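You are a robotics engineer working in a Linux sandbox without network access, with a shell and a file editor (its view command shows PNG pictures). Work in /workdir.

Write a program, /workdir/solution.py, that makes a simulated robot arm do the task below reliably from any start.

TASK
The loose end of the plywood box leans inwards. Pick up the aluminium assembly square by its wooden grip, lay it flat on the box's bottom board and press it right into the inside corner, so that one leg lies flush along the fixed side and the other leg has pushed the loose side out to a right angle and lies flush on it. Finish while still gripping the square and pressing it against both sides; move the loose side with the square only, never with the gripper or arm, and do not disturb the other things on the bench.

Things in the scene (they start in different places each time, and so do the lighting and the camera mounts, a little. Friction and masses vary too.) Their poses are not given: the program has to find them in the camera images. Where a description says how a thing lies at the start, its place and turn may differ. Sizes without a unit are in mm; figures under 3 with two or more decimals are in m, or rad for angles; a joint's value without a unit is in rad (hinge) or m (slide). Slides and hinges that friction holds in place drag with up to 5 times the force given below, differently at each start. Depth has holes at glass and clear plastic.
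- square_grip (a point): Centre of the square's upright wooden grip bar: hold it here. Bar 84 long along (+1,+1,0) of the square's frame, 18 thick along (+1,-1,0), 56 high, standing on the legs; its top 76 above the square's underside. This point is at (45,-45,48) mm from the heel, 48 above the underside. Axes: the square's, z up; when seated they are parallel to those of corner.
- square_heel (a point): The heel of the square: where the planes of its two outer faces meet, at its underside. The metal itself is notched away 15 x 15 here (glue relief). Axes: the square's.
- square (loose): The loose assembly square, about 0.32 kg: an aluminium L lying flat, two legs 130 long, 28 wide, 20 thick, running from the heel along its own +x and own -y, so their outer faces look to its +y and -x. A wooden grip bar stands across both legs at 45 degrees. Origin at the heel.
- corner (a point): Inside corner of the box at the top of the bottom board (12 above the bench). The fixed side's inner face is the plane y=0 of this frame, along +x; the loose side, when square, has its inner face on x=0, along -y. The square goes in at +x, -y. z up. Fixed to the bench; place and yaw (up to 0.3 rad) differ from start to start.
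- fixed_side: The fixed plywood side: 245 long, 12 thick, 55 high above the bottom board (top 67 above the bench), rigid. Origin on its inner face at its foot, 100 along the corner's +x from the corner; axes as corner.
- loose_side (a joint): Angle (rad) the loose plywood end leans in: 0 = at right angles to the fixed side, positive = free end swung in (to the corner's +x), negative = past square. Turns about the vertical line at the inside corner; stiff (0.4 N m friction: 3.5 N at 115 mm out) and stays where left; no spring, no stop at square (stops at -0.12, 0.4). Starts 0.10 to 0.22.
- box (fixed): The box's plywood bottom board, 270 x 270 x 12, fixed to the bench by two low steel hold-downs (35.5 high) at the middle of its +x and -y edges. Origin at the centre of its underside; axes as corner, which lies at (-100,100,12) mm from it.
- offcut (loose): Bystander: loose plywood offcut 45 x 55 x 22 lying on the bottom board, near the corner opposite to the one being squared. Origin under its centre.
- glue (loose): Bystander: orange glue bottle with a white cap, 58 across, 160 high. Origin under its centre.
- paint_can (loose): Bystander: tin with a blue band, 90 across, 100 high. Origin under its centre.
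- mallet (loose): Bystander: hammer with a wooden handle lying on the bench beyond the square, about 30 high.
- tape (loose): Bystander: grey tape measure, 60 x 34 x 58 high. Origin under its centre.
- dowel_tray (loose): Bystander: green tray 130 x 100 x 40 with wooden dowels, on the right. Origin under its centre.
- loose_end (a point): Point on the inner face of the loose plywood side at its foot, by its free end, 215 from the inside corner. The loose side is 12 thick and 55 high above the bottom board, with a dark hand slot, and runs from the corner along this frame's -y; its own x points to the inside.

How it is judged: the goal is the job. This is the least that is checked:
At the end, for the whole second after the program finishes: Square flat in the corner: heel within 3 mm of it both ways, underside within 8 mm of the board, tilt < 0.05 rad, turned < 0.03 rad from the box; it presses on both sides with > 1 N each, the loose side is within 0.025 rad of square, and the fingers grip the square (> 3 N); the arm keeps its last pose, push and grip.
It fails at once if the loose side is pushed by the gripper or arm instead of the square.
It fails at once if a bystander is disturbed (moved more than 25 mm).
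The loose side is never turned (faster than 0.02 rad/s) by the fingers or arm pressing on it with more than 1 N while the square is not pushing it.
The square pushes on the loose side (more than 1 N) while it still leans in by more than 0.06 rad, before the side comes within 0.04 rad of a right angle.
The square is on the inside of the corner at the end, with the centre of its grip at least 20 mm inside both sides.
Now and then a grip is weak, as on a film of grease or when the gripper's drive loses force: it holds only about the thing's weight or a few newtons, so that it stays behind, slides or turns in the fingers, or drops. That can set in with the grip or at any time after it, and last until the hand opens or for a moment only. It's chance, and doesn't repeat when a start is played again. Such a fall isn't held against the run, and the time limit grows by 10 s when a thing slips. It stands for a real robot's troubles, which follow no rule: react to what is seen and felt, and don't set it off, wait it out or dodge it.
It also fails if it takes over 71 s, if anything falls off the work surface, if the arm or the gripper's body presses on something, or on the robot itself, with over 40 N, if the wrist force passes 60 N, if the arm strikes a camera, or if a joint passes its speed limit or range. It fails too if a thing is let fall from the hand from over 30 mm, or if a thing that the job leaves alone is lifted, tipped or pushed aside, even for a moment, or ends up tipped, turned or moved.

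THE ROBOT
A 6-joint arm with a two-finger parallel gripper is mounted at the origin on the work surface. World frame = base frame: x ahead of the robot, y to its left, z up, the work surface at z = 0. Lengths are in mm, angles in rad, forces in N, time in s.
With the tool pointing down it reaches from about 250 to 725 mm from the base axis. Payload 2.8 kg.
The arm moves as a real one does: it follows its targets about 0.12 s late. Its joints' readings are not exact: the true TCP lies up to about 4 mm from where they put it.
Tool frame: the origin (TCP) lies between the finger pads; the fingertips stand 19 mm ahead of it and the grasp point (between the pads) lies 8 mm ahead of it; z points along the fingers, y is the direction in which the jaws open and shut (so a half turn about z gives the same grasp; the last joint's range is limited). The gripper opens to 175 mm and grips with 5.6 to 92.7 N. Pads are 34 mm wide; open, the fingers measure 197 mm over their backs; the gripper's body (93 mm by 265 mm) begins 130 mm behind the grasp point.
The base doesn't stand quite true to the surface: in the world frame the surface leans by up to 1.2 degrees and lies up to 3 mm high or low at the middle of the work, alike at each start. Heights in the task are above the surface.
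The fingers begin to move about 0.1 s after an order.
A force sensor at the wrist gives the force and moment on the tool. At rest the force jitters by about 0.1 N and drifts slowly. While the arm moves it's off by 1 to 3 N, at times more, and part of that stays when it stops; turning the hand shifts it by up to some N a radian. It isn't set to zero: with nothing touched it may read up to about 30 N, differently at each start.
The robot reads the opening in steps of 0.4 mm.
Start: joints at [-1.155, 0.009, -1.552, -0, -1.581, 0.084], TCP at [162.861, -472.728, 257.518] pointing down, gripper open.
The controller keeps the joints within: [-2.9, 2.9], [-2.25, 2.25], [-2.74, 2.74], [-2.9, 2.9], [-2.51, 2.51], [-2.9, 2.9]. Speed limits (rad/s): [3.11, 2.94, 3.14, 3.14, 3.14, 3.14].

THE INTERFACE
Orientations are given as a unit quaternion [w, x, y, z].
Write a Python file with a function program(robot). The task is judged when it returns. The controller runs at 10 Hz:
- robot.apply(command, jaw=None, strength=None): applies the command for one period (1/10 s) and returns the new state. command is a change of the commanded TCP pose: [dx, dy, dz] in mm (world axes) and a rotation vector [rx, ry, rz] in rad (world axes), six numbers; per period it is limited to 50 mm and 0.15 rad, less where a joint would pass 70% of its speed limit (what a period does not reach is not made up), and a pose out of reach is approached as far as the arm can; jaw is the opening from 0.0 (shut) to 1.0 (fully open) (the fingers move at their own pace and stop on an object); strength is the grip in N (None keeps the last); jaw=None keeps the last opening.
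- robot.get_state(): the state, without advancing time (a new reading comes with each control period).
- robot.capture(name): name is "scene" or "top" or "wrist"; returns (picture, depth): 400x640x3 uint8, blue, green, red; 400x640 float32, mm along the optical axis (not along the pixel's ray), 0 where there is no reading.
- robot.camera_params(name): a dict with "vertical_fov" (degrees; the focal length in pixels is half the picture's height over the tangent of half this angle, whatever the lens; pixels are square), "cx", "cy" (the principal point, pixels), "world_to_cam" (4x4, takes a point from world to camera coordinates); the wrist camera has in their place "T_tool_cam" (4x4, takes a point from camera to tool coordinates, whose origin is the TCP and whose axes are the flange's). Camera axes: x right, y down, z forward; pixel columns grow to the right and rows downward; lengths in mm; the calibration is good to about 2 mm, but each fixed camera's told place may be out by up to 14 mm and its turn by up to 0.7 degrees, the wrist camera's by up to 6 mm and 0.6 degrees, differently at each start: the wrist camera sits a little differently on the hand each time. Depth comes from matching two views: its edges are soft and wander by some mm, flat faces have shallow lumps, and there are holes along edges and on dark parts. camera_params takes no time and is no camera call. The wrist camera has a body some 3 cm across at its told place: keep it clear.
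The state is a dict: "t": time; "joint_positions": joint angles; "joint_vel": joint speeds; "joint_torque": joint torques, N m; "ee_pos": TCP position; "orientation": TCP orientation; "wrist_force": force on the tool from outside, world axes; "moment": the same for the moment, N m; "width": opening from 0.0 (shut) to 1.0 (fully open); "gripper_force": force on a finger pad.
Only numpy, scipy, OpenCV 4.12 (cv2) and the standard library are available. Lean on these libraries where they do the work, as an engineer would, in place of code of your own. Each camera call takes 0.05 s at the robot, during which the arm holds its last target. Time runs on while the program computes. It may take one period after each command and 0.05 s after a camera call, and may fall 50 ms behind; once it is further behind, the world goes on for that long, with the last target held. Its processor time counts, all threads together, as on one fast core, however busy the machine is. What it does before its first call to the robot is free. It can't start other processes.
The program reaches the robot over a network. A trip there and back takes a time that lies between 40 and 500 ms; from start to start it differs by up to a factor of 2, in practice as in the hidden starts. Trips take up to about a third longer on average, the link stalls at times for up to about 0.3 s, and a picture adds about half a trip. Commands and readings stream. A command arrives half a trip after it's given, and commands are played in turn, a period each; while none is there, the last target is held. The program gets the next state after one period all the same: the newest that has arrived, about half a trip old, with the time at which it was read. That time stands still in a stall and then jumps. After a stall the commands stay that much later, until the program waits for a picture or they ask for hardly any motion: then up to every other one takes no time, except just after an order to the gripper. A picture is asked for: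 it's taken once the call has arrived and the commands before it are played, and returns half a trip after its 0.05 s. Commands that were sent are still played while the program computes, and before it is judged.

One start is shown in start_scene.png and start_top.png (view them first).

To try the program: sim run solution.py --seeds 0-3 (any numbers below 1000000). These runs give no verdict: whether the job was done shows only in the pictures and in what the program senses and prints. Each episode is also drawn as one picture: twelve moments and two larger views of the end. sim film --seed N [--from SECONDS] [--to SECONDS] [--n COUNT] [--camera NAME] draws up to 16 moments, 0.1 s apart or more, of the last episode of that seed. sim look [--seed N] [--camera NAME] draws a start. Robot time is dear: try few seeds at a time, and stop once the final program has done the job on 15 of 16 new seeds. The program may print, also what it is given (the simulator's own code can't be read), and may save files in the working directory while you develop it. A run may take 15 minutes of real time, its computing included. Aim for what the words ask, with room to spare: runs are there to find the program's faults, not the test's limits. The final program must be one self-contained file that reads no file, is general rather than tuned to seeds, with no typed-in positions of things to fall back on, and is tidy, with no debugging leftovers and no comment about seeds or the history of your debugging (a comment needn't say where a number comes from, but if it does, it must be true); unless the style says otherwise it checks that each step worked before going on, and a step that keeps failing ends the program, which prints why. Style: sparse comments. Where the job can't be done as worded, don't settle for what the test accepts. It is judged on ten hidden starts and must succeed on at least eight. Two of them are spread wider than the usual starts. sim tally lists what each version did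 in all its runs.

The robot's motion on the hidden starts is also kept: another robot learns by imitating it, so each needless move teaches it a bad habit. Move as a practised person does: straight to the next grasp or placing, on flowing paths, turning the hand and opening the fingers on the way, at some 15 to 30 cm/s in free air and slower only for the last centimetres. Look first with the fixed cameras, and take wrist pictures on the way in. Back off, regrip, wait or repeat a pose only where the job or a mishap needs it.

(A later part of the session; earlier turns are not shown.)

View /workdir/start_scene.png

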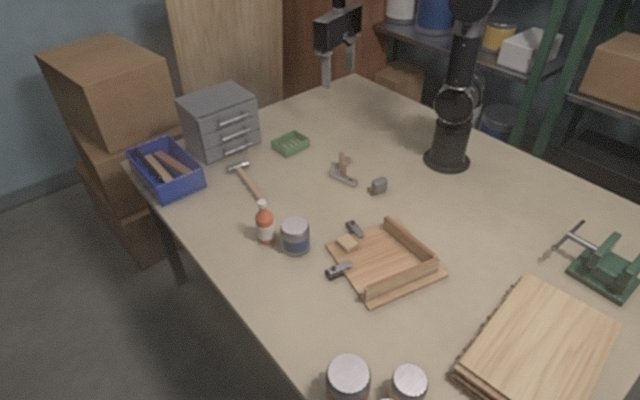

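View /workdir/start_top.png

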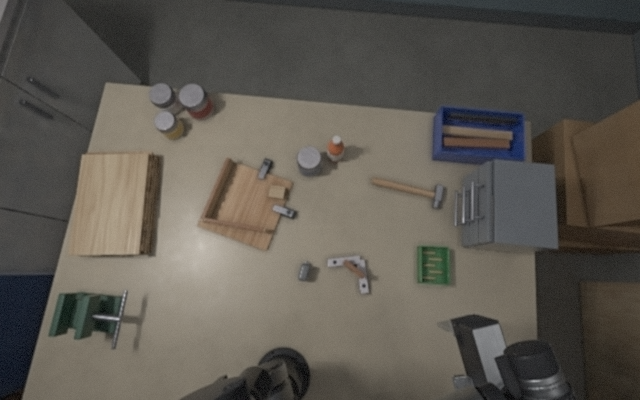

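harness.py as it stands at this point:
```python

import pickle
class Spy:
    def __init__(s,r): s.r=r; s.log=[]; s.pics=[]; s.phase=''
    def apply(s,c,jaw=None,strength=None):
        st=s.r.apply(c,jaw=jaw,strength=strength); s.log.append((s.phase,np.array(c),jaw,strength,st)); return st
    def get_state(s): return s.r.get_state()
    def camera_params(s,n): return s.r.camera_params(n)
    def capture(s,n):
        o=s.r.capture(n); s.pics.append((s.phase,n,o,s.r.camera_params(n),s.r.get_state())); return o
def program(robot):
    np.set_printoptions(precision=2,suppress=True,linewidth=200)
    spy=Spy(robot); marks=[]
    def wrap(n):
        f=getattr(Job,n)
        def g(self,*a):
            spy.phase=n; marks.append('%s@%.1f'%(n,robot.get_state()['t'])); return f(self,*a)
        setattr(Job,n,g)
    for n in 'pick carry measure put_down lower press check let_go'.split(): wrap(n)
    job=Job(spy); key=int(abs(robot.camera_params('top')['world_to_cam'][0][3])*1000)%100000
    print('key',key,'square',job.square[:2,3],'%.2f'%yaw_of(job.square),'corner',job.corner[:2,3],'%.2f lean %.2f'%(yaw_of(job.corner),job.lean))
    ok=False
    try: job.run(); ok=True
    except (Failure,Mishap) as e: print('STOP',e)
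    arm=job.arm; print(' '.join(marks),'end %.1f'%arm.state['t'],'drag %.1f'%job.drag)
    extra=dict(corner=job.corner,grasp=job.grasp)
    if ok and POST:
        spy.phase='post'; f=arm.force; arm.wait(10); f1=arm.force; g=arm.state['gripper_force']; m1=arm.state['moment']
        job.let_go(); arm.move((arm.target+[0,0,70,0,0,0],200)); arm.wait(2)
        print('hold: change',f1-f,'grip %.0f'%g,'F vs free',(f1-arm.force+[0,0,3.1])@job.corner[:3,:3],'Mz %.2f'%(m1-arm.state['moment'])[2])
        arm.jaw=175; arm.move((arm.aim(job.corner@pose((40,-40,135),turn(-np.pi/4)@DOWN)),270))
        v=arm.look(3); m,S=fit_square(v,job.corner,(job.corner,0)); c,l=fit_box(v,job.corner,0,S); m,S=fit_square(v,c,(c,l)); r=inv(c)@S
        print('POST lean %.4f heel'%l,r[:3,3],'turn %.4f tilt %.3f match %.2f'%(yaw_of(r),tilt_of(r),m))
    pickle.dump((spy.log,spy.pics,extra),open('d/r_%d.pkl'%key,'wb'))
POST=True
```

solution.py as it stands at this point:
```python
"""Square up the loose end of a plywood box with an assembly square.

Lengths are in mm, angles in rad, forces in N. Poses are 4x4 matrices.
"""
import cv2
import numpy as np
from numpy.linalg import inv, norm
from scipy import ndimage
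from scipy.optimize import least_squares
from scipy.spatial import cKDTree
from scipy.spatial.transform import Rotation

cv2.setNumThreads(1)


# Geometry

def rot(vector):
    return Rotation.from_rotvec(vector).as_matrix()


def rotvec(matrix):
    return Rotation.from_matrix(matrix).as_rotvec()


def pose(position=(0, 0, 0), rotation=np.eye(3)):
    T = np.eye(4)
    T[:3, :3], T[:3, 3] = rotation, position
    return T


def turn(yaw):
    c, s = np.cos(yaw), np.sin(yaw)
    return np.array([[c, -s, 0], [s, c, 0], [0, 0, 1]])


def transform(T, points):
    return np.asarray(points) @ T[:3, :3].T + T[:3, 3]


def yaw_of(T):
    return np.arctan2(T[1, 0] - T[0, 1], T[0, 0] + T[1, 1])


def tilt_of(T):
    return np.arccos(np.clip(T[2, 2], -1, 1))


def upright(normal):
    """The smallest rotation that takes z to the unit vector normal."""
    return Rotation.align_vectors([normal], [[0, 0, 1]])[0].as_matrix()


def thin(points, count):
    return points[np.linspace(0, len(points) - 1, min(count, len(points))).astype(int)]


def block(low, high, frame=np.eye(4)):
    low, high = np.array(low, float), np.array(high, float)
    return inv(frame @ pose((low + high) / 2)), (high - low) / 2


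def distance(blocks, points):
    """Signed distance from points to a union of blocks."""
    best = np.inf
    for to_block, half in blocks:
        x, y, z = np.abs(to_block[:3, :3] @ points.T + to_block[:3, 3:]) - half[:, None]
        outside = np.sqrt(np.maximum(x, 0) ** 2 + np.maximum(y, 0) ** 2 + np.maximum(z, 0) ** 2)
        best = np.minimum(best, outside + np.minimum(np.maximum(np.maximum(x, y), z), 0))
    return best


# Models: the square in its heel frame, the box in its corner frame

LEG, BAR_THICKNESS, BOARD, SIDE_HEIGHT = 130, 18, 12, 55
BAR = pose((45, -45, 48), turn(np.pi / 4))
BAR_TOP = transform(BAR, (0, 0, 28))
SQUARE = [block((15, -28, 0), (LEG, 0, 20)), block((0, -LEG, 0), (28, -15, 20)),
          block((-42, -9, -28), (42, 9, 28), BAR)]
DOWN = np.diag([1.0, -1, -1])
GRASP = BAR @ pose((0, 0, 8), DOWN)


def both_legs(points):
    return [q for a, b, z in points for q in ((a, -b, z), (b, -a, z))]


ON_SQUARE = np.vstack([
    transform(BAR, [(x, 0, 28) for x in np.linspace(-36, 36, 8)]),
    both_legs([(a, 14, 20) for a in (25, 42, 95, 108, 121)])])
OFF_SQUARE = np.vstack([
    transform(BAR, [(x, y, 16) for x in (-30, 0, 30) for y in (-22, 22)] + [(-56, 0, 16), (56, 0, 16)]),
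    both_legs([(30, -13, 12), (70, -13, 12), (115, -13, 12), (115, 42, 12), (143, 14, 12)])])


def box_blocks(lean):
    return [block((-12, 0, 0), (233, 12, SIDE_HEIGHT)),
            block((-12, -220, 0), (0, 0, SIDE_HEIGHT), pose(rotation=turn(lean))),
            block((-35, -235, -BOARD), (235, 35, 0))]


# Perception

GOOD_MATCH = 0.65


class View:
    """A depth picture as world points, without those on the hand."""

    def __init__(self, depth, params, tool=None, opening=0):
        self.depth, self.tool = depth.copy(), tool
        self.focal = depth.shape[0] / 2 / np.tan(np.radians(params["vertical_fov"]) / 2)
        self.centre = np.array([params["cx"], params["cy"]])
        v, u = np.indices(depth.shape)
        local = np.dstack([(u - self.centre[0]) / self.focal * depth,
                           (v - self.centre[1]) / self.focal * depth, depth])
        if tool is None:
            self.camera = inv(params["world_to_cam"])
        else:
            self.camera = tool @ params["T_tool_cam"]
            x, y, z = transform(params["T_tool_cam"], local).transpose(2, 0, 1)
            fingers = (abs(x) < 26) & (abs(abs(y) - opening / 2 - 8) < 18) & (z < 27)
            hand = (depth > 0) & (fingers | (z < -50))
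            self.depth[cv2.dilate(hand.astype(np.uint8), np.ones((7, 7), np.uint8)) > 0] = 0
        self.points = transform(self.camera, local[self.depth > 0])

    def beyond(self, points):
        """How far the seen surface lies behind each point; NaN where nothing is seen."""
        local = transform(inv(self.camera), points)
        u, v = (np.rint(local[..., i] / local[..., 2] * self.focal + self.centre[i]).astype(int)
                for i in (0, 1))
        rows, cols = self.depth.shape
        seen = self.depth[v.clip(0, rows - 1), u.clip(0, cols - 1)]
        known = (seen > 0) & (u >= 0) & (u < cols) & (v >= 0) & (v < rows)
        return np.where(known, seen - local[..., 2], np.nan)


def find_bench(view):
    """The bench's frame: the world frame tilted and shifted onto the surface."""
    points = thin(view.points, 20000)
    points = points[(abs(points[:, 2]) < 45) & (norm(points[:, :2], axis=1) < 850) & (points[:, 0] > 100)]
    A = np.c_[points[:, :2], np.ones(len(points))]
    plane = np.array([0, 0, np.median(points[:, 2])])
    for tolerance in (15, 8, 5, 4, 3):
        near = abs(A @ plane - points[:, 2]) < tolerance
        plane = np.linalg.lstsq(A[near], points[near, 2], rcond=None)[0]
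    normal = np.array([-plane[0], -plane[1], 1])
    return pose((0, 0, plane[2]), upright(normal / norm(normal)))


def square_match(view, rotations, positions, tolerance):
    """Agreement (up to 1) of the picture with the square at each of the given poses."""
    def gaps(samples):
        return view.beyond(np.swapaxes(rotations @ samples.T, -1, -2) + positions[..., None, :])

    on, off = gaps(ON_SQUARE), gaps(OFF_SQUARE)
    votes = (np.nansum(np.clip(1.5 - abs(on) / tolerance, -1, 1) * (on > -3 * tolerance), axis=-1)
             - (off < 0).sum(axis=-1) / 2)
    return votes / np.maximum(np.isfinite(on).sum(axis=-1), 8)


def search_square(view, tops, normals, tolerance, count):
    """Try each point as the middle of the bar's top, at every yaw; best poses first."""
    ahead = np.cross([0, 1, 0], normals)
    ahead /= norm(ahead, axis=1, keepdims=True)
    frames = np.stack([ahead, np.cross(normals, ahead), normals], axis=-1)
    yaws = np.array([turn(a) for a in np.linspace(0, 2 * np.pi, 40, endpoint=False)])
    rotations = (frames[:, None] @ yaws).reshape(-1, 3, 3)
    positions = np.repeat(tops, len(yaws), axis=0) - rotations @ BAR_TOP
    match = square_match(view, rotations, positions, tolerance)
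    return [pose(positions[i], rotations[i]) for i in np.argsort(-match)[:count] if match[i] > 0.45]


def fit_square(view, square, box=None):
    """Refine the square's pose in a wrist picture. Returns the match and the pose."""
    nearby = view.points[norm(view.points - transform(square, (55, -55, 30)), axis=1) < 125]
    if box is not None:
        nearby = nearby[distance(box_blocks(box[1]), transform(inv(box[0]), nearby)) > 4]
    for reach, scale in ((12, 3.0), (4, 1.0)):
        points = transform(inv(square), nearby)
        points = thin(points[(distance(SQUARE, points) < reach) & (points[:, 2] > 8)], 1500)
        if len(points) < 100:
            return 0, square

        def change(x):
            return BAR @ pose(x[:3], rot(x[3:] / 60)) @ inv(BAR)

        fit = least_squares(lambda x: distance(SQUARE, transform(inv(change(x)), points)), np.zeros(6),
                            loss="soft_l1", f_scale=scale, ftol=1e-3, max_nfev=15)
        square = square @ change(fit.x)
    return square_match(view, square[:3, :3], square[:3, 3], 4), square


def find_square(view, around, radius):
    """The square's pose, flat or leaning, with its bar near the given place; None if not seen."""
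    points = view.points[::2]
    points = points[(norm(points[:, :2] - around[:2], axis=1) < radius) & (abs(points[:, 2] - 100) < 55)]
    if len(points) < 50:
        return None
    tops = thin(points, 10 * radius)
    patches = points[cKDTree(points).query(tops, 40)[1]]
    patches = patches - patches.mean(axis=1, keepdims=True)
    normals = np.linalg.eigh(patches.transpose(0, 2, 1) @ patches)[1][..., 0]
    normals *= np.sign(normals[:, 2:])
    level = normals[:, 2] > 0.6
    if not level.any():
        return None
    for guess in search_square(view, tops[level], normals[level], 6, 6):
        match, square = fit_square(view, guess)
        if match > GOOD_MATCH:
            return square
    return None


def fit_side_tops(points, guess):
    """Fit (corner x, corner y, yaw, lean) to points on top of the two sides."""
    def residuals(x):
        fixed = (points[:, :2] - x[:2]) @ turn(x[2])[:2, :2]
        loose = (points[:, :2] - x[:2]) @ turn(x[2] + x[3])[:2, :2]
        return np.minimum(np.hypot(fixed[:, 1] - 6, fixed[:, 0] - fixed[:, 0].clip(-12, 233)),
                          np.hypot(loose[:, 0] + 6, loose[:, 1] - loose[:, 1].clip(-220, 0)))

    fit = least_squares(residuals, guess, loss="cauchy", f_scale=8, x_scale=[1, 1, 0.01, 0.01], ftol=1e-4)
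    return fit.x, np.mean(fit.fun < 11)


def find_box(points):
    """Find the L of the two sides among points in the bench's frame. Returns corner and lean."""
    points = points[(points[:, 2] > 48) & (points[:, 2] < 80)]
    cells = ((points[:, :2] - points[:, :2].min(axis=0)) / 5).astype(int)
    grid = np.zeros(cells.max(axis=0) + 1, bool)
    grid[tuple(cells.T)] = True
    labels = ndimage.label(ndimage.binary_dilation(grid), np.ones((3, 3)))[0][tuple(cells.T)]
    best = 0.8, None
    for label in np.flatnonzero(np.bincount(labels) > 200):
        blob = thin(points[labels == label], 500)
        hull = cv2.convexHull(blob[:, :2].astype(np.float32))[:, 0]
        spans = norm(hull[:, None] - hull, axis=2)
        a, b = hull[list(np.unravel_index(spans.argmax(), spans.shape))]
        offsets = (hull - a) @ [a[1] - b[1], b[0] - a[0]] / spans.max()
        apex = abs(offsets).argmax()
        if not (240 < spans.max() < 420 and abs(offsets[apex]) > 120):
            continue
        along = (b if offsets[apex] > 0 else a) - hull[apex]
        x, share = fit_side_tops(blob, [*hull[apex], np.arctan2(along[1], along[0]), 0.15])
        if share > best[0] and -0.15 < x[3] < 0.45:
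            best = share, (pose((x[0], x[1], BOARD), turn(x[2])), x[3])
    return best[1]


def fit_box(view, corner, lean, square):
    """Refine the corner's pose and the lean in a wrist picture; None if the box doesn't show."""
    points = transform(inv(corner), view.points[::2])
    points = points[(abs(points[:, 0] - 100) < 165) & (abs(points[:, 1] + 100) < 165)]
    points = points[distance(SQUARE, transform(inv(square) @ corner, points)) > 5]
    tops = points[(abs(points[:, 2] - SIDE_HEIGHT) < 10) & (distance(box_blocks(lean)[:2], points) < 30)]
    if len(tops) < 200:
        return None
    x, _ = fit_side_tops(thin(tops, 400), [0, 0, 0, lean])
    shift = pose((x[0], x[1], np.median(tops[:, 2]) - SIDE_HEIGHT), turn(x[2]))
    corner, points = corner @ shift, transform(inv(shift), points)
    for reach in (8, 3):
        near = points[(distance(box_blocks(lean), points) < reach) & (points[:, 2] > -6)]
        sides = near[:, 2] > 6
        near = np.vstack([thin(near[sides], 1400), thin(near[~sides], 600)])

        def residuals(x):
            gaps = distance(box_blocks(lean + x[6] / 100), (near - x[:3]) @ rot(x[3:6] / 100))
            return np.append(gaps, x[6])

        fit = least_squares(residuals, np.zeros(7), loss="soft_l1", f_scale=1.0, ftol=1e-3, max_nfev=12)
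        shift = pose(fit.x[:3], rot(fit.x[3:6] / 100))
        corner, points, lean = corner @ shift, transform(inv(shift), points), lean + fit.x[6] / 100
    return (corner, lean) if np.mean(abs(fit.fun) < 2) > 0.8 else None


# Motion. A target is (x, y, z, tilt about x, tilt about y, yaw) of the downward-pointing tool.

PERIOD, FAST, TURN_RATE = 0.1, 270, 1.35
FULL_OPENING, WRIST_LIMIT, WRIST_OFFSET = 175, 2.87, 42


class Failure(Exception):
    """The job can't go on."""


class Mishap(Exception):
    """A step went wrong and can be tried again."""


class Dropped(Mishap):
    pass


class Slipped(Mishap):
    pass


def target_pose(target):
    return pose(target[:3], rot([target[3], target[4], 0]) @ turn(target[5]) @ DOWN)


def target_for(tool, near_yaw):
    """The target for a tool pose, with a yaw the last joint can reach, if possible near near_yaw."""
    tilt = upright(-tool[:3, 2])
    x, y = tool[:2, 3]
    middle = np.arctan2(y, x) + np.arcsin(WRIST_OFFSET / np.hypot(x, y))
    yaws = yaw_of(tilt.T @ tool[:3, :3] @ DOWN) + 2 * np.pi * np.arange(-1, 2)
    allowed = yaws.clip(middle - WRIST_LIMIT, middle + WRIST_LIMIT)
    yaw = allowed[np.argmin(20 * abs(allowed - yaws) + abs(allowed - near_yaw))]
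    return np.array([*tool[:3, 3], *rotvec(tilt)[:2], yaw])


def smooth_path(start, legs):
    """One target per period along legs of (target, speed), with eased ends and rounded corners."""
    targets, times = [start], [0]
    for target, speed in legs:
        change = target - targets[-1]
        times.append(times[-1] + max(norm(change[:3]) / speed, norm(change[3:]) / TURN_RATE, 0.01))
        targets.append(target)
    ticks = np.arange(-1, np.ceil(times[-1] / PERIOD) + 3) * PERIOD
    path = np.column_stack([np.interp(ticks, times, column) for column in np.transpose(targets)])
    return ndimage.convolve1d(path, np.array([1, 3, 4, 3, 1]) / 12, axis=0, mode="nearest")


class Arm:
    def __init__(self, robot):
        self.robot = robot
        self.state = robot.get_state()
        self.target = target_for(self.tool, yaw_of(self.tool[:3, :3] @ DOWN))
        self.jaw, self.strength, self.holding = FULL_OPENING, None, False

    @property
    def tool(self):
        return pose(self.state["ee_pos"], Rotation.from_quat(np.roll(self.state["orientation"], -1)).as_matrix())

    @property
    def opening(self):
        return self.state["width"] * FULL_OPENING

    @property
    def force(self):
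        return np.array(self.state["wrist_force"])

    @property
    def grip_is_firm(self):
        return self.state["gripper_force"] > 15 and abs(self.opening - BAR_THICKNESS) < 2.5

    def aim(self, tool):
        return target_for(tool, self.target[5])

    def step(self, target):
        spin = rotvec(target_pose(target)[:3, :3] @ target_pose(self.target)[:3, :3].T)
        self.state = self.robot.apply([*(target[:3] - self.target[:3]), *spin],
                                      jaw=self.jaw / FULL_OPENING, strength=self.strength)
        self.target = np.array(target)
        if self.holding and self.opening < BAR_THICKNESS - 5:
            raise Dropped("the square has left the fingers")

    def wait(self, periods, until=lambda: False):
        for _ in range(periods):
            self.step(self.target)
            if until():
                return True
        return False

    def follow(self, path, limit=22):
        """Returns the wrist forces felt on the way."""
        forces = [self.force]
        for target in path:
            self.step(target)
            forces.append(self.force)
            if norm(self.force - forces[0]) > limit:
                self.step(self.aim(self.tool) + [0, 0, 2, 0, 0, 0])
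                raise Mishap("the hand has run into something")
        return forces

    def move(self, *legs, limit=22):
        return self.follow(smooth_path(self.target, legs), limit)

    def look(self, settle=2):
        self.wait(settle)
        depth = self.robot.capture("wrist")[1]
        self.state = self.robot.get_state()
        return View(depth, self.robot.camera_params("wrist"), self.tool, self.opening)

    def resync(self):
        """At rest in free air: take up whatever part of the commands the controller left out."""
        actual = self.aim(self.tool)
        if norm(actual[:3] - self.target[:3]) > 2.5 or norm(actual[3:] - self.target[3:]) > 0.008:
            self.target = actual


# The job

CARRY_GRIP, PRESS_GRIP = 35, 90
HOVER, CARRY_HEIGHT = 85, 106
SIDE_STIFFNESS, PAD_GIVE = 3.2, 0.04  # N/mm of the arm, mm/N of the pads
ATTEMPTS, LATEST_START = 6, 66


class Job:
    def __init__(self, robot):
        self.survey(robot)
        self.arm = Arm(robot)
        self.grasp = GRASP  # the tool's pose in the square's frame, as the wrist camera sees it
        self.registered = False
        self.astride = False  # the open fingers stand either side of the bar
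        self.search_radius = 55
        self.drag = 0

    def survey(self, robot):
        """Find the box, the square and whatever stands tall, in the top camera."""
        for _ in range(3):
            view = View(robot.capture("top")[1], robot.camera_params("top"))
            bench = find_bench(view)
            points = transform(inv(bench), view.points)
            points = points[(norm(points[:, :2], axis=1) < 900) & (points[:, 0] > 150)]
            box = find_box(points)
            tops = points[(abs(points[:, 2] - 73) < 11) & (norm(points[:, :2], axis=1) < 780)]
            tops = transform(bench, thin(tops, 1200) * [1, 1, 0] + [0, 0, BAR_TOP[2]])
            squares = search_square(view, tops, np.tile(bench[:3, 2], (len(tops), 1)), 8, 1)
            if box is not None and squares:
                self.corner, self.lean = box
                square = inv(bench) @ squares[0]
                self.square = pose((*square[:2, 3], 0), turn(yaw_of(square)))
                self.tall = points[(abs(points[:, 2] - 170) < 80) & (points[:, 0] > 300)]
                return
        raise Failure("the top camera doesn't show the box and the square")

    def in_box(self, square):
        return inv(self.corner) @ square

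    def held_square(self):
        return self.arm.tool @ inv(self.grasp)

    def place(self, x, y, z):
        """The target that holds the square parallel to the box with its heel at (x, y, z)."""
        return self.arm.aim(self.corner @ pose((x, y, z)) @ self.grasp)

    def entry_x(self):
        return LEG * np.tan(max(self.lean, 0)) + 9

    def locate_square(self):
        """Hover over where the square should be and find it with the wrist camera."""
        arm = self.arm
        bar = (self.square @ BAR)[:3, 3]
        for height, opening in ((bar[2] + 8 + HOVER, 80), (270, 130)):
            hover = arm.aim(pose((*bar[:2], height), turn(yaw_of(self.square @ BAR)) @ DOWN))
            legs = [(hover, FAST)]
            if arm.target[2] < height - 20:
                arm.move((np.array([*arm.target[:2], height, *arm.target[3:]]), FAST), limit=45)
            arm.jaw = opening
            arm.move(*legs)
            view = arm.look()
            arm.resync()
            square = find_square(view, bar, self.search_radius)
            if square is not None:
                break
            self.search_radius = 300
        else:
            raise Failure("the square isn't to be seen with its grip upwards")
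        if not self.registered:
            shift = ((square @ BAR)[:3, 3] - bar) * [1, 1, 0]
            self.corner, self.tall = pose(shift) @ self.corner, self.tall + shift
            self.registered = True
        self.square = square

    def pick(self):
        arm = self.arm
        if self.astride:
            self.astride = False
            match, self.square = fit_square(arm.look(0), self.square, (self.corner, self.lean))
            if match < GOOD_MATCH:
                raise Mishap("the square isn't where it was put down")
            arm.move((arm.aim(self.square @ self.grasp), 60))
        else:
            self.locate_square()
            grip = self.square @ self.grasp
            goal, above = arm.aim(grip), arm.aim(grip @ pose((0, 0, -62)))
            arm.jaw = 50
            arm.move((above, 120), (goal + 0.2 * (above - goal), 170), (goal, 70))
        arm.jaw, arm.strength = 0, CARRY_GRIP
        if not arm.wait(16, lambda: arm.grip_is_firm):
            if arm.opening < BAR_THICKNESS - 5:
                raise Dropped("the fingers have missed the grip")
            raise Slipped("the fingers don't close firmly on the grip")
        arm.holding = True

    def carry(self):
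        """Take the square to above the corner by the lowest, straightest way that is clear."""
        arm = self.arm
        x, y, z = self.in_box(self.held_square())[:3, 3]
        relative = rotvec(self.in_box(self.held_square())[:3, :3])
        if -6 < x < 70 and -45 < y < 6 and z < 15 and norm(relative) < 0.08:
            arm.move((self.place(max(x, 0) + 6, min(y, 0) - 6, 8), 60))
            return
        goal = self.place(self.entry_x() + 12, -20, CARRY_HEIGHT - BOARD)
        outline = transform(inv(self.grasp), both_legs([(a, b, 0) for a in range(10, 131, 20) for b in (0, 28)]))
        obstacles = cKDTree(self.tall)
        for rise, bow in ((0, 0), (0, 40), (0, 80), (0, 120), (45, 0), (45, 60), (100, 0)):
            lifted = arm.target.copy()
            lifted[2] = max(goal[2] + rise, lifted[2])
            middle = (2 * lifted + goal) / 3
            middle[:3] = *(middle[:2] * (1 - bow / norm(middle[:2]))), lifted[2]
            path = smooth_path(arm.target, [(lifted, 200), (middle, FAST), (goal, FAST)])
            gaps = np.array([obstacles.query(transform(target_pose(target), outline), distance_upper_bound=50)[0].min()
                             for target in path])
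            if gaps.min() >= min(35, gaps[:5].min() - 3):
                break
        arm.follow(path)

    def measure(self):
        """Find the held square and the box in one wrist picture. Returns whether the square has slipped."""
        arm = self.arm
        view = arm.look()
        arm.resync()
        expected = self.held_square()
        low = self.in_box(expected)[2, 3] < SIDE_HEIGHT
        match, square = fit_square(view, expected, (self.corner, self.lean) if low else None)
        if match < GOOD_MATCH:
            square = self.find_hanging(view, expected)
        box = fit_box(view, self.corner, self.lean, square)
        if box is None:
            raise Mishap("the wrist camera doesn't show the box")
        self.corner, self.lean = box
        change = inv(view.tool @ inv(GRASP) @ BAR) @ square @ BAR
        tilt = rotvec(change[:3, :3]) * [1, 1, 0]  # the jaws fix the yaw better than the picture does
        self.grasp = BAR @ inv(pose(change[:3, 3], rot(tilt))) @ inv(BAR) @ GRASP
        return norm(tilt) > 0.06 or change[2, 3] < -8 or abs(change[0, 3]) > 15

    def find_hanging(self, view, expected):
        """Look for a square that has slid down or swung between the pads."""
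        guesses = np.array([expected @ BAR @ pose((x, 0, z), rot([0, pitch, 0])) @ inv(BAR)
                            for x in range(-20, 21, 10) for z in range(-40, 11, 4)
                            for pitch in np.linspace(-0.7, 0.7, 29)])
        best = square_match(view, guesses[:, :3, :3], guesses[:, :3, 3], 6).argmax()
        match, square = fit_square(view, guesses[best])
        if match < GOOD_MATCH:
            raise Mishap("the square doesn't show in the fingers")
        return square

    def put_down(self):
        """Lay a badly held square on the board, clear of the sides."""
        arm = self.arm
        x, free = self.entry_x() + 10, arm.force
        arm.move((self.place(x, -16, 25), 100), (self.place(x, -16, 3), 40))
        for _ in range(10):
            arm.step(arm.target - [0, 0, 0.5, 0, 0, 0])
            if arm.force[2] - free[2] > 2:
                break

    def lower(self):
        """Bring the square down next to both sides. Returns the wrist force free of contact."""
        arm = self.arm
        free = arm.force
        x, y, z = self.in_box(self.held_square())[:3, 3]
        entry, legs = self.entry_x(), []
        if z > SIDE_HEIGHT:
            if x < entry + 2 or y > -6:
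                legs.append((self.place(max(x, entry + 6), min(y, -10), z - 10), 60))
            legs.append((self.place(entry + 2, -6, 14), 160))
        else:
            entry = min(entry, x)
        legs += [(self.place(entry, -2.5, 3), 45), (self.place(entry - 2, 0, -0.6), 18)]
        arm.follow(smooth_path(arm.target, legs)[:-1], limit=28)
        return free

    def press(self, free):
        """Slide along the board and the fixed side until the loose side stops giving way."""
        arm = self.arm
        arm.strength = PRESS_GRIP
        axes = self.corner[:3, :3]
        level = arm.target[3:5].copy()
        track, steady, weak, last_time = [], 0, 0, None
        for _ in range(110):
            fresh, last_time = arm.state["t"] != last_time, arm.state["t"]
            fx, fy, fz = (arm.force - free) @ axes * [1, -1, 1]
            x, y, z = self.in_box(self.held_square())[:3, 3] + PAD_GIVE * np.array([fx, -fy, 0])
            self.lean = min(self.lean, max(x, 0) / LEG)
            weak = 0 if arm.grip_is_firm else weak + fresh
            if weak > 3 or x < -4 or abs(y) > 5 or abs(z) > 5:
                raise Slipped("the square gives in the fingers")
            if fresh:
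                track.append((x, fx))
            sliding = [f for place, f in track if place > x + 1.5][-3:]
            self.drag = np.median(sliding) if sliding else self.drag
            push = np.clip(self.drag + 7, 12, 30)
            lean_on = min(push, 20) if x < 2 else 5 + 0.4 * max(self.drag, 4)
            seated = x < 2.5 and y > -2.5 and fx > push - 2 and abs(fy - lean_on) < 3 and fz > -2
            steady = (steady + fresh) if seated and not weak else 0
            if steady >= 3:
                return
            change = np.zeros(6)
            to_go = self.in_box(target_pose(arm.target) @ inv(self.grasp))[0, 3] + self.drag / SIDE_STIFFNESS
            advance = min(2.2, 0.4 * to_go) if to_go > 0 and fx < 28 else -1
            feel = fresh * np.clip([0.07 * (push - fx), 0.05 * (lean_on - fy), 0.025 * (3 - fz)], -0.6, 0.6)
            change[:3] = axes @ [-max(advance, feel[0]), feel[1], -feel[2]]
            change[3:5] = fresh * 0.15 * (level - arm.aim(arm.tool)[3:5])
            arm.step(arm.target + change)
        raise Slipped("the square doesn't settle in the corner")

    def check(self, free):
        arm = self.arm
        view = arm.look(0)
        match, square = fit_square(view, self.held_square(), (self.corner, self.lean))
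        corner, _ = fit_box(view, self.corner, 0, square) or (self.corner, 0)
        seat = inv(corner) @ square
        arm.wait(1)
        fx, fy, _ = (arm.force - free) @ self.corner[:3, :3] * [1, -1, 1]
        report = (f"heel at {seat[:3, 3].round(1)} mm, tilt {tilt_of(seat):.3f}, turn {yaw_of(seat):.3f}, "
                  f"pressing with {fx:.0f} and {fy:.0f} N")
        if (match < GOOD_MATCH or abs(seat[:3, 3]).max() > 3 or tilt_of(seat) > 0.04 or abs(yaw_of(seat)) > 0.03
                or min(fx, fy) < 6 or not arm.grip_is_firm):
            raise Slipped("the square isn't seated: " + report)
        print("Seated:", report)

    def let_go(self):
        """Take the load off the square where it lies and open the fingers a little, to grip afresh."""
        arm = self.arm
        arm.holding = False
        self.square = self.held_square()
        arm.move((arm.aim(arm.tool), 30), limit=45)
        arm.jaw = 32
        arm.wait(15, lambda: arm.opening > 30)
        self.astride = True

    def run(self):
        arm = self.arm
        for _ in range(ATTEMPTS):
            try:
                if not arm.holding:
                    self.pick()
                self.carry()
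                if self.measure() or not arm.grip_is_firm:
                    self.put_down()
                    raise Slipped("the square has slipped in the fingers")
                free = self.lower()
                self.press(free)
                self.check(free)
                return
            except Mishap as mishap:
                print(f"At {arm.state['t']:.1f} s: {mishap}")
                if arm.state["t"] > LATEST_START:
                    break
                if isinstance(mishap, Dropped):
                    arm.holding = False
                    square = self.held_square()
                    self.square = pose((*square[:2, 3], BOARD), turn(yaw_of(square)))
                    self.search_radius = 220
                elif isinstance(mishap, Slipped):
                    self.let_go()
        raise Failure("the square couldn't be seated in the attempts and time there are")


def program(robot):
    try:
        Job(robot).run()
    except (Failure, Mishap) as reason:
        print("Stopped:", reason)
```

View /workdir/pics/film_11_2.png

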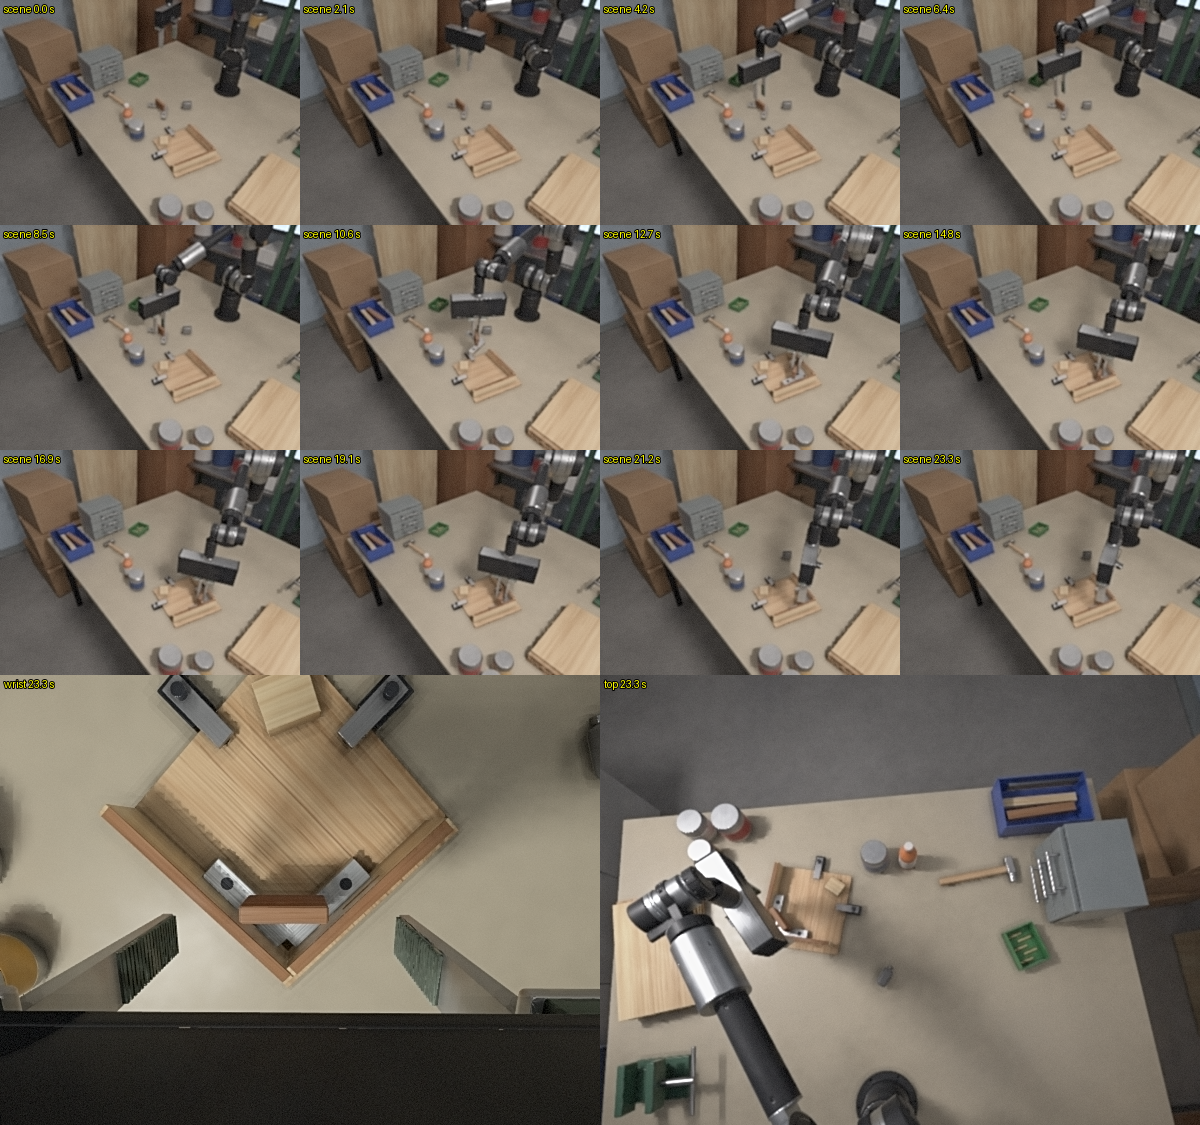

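```bash
cd /workdir; python3 - <<'E'
s=open('solution.py').read()
def rep(a,b):
    global s
    assert s.count(a)==1,a
    s=s.replace(a,b)
rep('''    votes = (np.nansum(np.clip(1.5 - abs(on) / tolerance, -1, 1) * (on > -3 * tolerance), axis=-1)
             - (off < 0).sum(axis=-1) / 2)
    return votes / np.maximum(np.isfinite(on).sum(axis=-1), 8)
''','''    hidden = 22  # a surface this far in front of a sample says nothing about it
    votes = (np.where(on > -hidden, np.clip(1.5 - abs(on) / tolerance, -1, 1), 0).sum(axis=-1)
             - ((off < 0) & (off > -hidden)).sum(axis=-1))
    return votes / np.maximum(np.isfinite(on).sum(axis=-1), 8)
''')
rep("GOOD_MATCH = 0.65","GOOD_MATCH = 0.6")
rep("if match[i] > 0.45]","if match[i] > 0.4]")
rep('''        self.registered = False
''','''        self.off_centre = 0  # how far to the side the wrist camera sees a bar that is between the pads
        self.registered = False
''')
rep("        self.drag = 0\n","")
rep('''        arm = self.arm
        if self.astride:
''','''        arm = self.arm
        self.grasp = BAR @ pose((0, -self.off_centre, 0)) @ inv(BAR) @ GRASP
        if self.astride:
''')
rep('''            raise Dropped("the square has left the fingers")
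''','''            raise Dropped("the square has left the fingers")
        if self.holding and not self.grip_is_firm:
            self.strength = PRESS_GRIP
''')
rep("CARRY_GRIP, PRESS_GRIP = 35, 90\n","")
rep("FULL_OPENING, WRIST_LIMIT, WRIST_OFFSET = 175, 2.87, 42\n","FULL_OPENING, CARRY_GRIP, PRESS_GRIP = 175, 35, 90\nWRIST_LIMIT, WRIST_OFFSET = 2.87, 42  # last joint's usable range; tool's offset from the arm's plane\n")
rep('''            hover = arm.aim(pose((*bar[:2], height), turn(yaw_of(self.square @ BAR)) @ DOWN))
            legs = [(hover, FAST)]
''','')
rep("arm.move(*legs)","arm.move((arm.aim(pose((*bar[:2], height), turn(yaw_of(self.square @ BAR)) @ DOWN)), FAST))")
old=s[s.index("        x, y, z = self.in_box(self.held_square())[:3, 3]\n        relative"):s.index("    def measure")]
rep(old,'''        square = self.in_box(self.held_square())
        x, y, z = square[:3, 3]
        if -6 < x < 70 and -45 < y < 6 and z < 15 and norm(rotvec(square[:3, :3])) < 0.08:
            arm.move((self.place(max(x, 0) + 5, min(y, 0) - 5, 8), 60))
            return
        goal = self.place(self.entry_x() + 12, -20, CARRY_HEIGHT - BOARD)
        outline = transform(inv(self.grasp), both_legs([(a, b, 0) for a in range(10, 131, 20) for b in (0, 28)]))
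        obstacles = cKDTree(self.tall)

        def room(target):
            return obstacles.query(transform(target_pose(target), outline), distance_upper_bound=50)[0].min()

        above = np.array([*arm.target[:2], max(goal[2], arm.target[2]), *arm.target[3:]])
        needed = min(35, room(above) - 4)
        for rise, bow in ((0, 0), (0, 40), (0, 80), (0, 120), (45, 0), (45, 60), (100, 0)):
            lifted = above + [0, 0, rise, 0, 0, 0]
            middle = (2 * lifted + goal) / 3
            middle[:3] = *(middle[:2] * (1 - bow / norm(middle[:2]))), lifted[2]
            path = smooth_path(arm.target, [(lifted, 200), (middle, FAST), (goal, FAST)])
            if all(room(target) >= needed for target in path):
                break
        arm.follow(path)

''')
rep('''        return norm(tilt) > 0.06 or change[2, 3] < -8 or abs(change[0, 3]) > 15''','''        self.off_centre = np.clip(change[1, 3], -8, 8)
        return norm(tilt) > 0.05 or abs(change[2, 3]) > 6 or abs(change[0, 3]) > 10''')
rep("self.place(entry - 2, 0, -0.6)","self.place(entry - 2, 0.5, 0.6)")
old=s[s.index("        track, steady, weak"):s.index("    def check")]
rep(old,'''        track, drag, steady, weak, last_time = [], 0, 0, 0, None
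        for _ in range(110):
            fresh, last_time = arm.state["t"] != last_time, arm.state["t"]
            fx, fy, fz = self.reaction(free)
            x, y, z = self.in_box(self.held_square())[:3, 3] + PAD_GIVE * np.array([fx, -fy, 0])
            self.lean = min(self.lean, max(x, 0) / LEG)
            weak = 0 if arm.grip_is_firm else weak + fresh
            if weak > 3 or x < -4 or abs(y) > 4 or abs(z) > 5:
                raise Slipped("the square gives in the fingers")

            # The side yields to the leg's tip at a steady drag. Once flush, the load moves towards
            # the hinge, and a push somewhat above that drag can turn the side no further.
            if fresh:
                track.append((x, fx))
            sliding = [force for place, force in track if place > x + 1.5][-3:]
            drag = np.median(sliding) if sliding else drag
            push = np.clip(drag + 7, 12, 30)
            if x > 2:
                push = max(push, min(fx + 5, 26))
            flank = min(push, 20) if x < 2 or fx > 24 else 5 + 0.4 * max(drag, 4)
            settled = abs(fx - push) < 2.5 and abs(fy - flank) < 3 and fz > -2 and not weak
            steady = steady + fresh if settled else 0
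            if steady >= (3 if x < 2 else 10):
                return

            to_go = self.in_box(target_pose(arm.target) @ inv(self.grasp))[0, 3] + drag / SIDE_STIFFNESS + 0.5
            advance = min(2.2, 0.5 * to_go) if to_go > 0 and fx < 28 else -1
            feel = fresh * np.clip([0.07 * (push - fx), 0.05 * (flank - fy), 0.025 * (3 - fz)], -0.6, 0.6)
            change = np.zeros(6)
            change[:3] = self.corner[:3, :3] @ [-max(advance, feel[0]), feel[1], -feel[2]]
            change[3:5] = fresh * 0.15 * (level - arm.aim(arm.tool)[3:5])
            arm.step(arm.target + change)
        raise Slipped("the square doesn't settle in the corner")

''')
rep("        axes = self.corner[:3, :3]\n","")
rep("        fx, fy, _ = (arm.force - free) @ self.corner[:3, :3] * [1, -1, 1]\n","        fx, fy, _ = self.reaction(free)\n")
rep('''    def entry_x(self):''','''    def reaction(self, free):
        """How hard the square presses towards the loose side, the fixed side and the board."""
        return (self.arm.force - free) @ self.corner[:3, :3] * [1, -1, 1]

    def entry_x(self):''')
open('solution.py','w').write(s)
h=open('harness.py').read()
h=h.replace(",'drag %.1f'%job.drag","")
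h=h.replace("        st=s.r.apply(","        if s.fault: jaw,strength=s.fault(s,jaw,strength)\n        st=s.r.apply(").replace("s.phase=''","s.phase=''; s.fault=None; s.n=0")
h=h.replace("    ok=False\n","    ok=False; spy.job=job; spy.fault=FAULTS.get(key)\n")
h+='''
def drop_at(dist,periods=3,opening=30):
    def f(s,jaw,strength):
        if s.phase=='carry' and (s.n or norm(s.job.arm.target[:2]-s.job.place(45,-20,90)[:2])<dist) and s.n<periods:
            s.n+=1; return opening/175,strength
        return jaw,strength
    return f
def weak_in(phase,skip,opening=None):
    def f(s,jaw,strength):
        if s.phase=='let_go': s.fault=None
        elif s.phase==phase or s.n:
            s.n+=1
            if s.n>skip: return jaw,5.6
        return jaw,strength
    return f
FAULTS={}
'''
open('harness.py','w').write(h)
E
cat > t2.py <<'E'
from solution import *
import pickle,glob
for fn in sorted(glob.glob('d/p_*.pkl')):
    D=pickle.load(open(fn,'rb'));(im,dep),p=D['top']
    v=View(dep,p); B=find_bench(v); P=transform(inv(B),v.points); P=P[(norm(P[:,:2],axis=1)<780)&(P[:,0]>150)]
    c=thin(P[abs(P[:,2]-73)<11],1200); c[:,2]=76; c=transform(B,c)
    r=search_square(v,c,np.tile(B[:3,2],(len(c),1)),8,1)[0]
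    c=c[norm(c-transform(r,BAR_TOP),axis=1)>70]; o=search_square(v,c,np.tile(B[:3,2],(len(c),1)),8,1)
    print(square_match(v,r[:3,:3],r[:3,3],8),[square_match(v,r[:3,:3],r[:3,3],8) for r in o])
E
python3 t2.py
(cat solution.py harness.py; echo "FAULTS={83061:drop_at(230),54512:drop_at(120),94212:weak_in('press',7),25931:weak_in('carry',15)}") > dev.py; sim run dev.py --seeds 0,1,3,4
```

```text
0.9755252100626054 []
0.9405296336862918 [np.float64(0.46410656228440433)]
0.9037167866971489 [np.float64(0.45525441446913184)]
0.9514139473865555 [np.float64(0.498362546923788)]
0.9451042199771015 [np.float64(0.5031534403183239)]
0.8838332863026508 [np.float64(0.43322357008863815)]
seed 0: ran (29.36 s, 0.73 s of it while the program computed)
  peaks (forces smoothed over 0.04 s; joint_speed as a share of its limit): {'wrist_N': 26.73, 'joint_speed': 0.43}
  printed:
    key 83061 square [550.01 -59.45] -0.47 corner [536.89 298.49] -0.29 lean 0.15
    At 7.2 s: the square has left the fingers
    At 12.0 s: the square has left the fingers
    Seated: heel at [-0.5 -0.4 -0.2] mm, tilt 0.005, turn 0.003, pressing with 13 and 20 N
    pick@0.5 carry@5.2 pick@7.2 carry@11.2 pick@12.0 carry@15.0 measure@16.6 lower@17.2 press@18.6 check@21.9 end 22.4
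    hold: change [ 0.01  0.06 -0.06] grip 90 F vs free [ 11.7  -20.29   5.37] Mz -0.62
    POST lean -0.0015 heel [-0.52  0.09 -0.18] turn 0.0011 tilt 0.002 match 0.89
seed 1: ran (24.7 s, 0.64 s of it while the program computed)
  peaks (forces smoothed over 0.04 s; joint_speed as a share of its limit): {'wrist_N': 19.47, 'joint_speed': 0.43}
  printed:
    key 54512 square [ 616.73 -108.18] -1.73 corner [504.54 342.28] 0.27 lean 0.16
    At 8.2 s: the square has left the fingers
    Seated: heel at [-0.5 -0.8  0.2] mm, tilt 0.006, turn 0.006, pressing with 13 and 13 N
    pick@0.5 carry@5.4 measure@8.1 pick@8.2 carry@11.5 measure@12.6 lower@13.2 press@14.6 check@17.1 end 17.7
    hold: change [-0.11 -0.07  0.32] grip 90 F vs free [ 13.75 -12.42  -1.63] Mz -0.32
    POST lean -0.0022 heel [-0.29 -0.72 -0.53] turn 0.0058 tilt 0.004 match 0.89
seed 3: ran (23.66 s, 0.34 s of it while the program computed)
  peaks (forces smoothed over 0.04 s; joint_speed as a share of its limit): {'wrist_N': 21.91, 'joint_speed': 0.43}
  printed:
    key 94212 square [507.76 -83.19] -0.31 corner [482.93 386.63] 0.04 lean 0.19
    At 10.4 s: the square gives in the fingers
    Seated: heel at [-0.6 -0.2 -0.1] mm, tilt 0.005, turn 0.002, pressing with 17 and 14 N
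    pick@0.3 carry@4.8 measure@7.4 lower@7.9 press@9.2 let_go@10.4 pick@11.7 carry@12.8 measure@13.4 lower@13.8 press@14.5 check@16.6 end 17.0
    hold: change [-0.11  0.08  0.06] grip 90 F vs free [ 17.14 -13.49  -0.85] Mz -0.24
    POST lean -0.0032 heel [0.01 0.59 0.11] turn -0.0049 tilt 0.002 match 0.89
seed 4: ran (27.71 s, 0.51 s of it while the program computed)
  peaks (forces smoothed over 0.04 s; joint_speed as a share of its limit): {'wrist_N': 25.51, 'joint_speed': 0.56}
  printed:
    key 25931 square [ 416.06 -205.12] 1.57 corner [446.4  344.86] -0.25 lean 0.19
    At 12.1 s: the square has slipped in the fingers
    Seated: heel at [-1.3 -0.6  0. ] mm, tilt 0.005, turn 0.007, pressing with 13 and 19 N
    pick@0.4 carry@6.2 measure@8.8 put_down@9.4 let_go@12.1 pick@13.1 carry@14.5 measure@15.1 lower@15.7 press@16.9 check@20.2 end 20.8
    hold: change [-0.05 -0.01  0.19] grip 90 F vs free [ 13.04 -18.46   4.66] Mz -0.81
    POST lean 0.0003 heel [ 0.21  0.18 -0.37] turn 0.0001 tilt 0.002 match 1.00
seed 0 drawn, picture: /workdir/pics/film_15_0.png
seed 1 drawn, picture: /workdir/pics/film_15_1.png
seed 3 drawn, picture: /workdir/pics/film_15_3.png
seed 4 drawn, picture: /workdir/pics/film_15_4.png
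4 run
```

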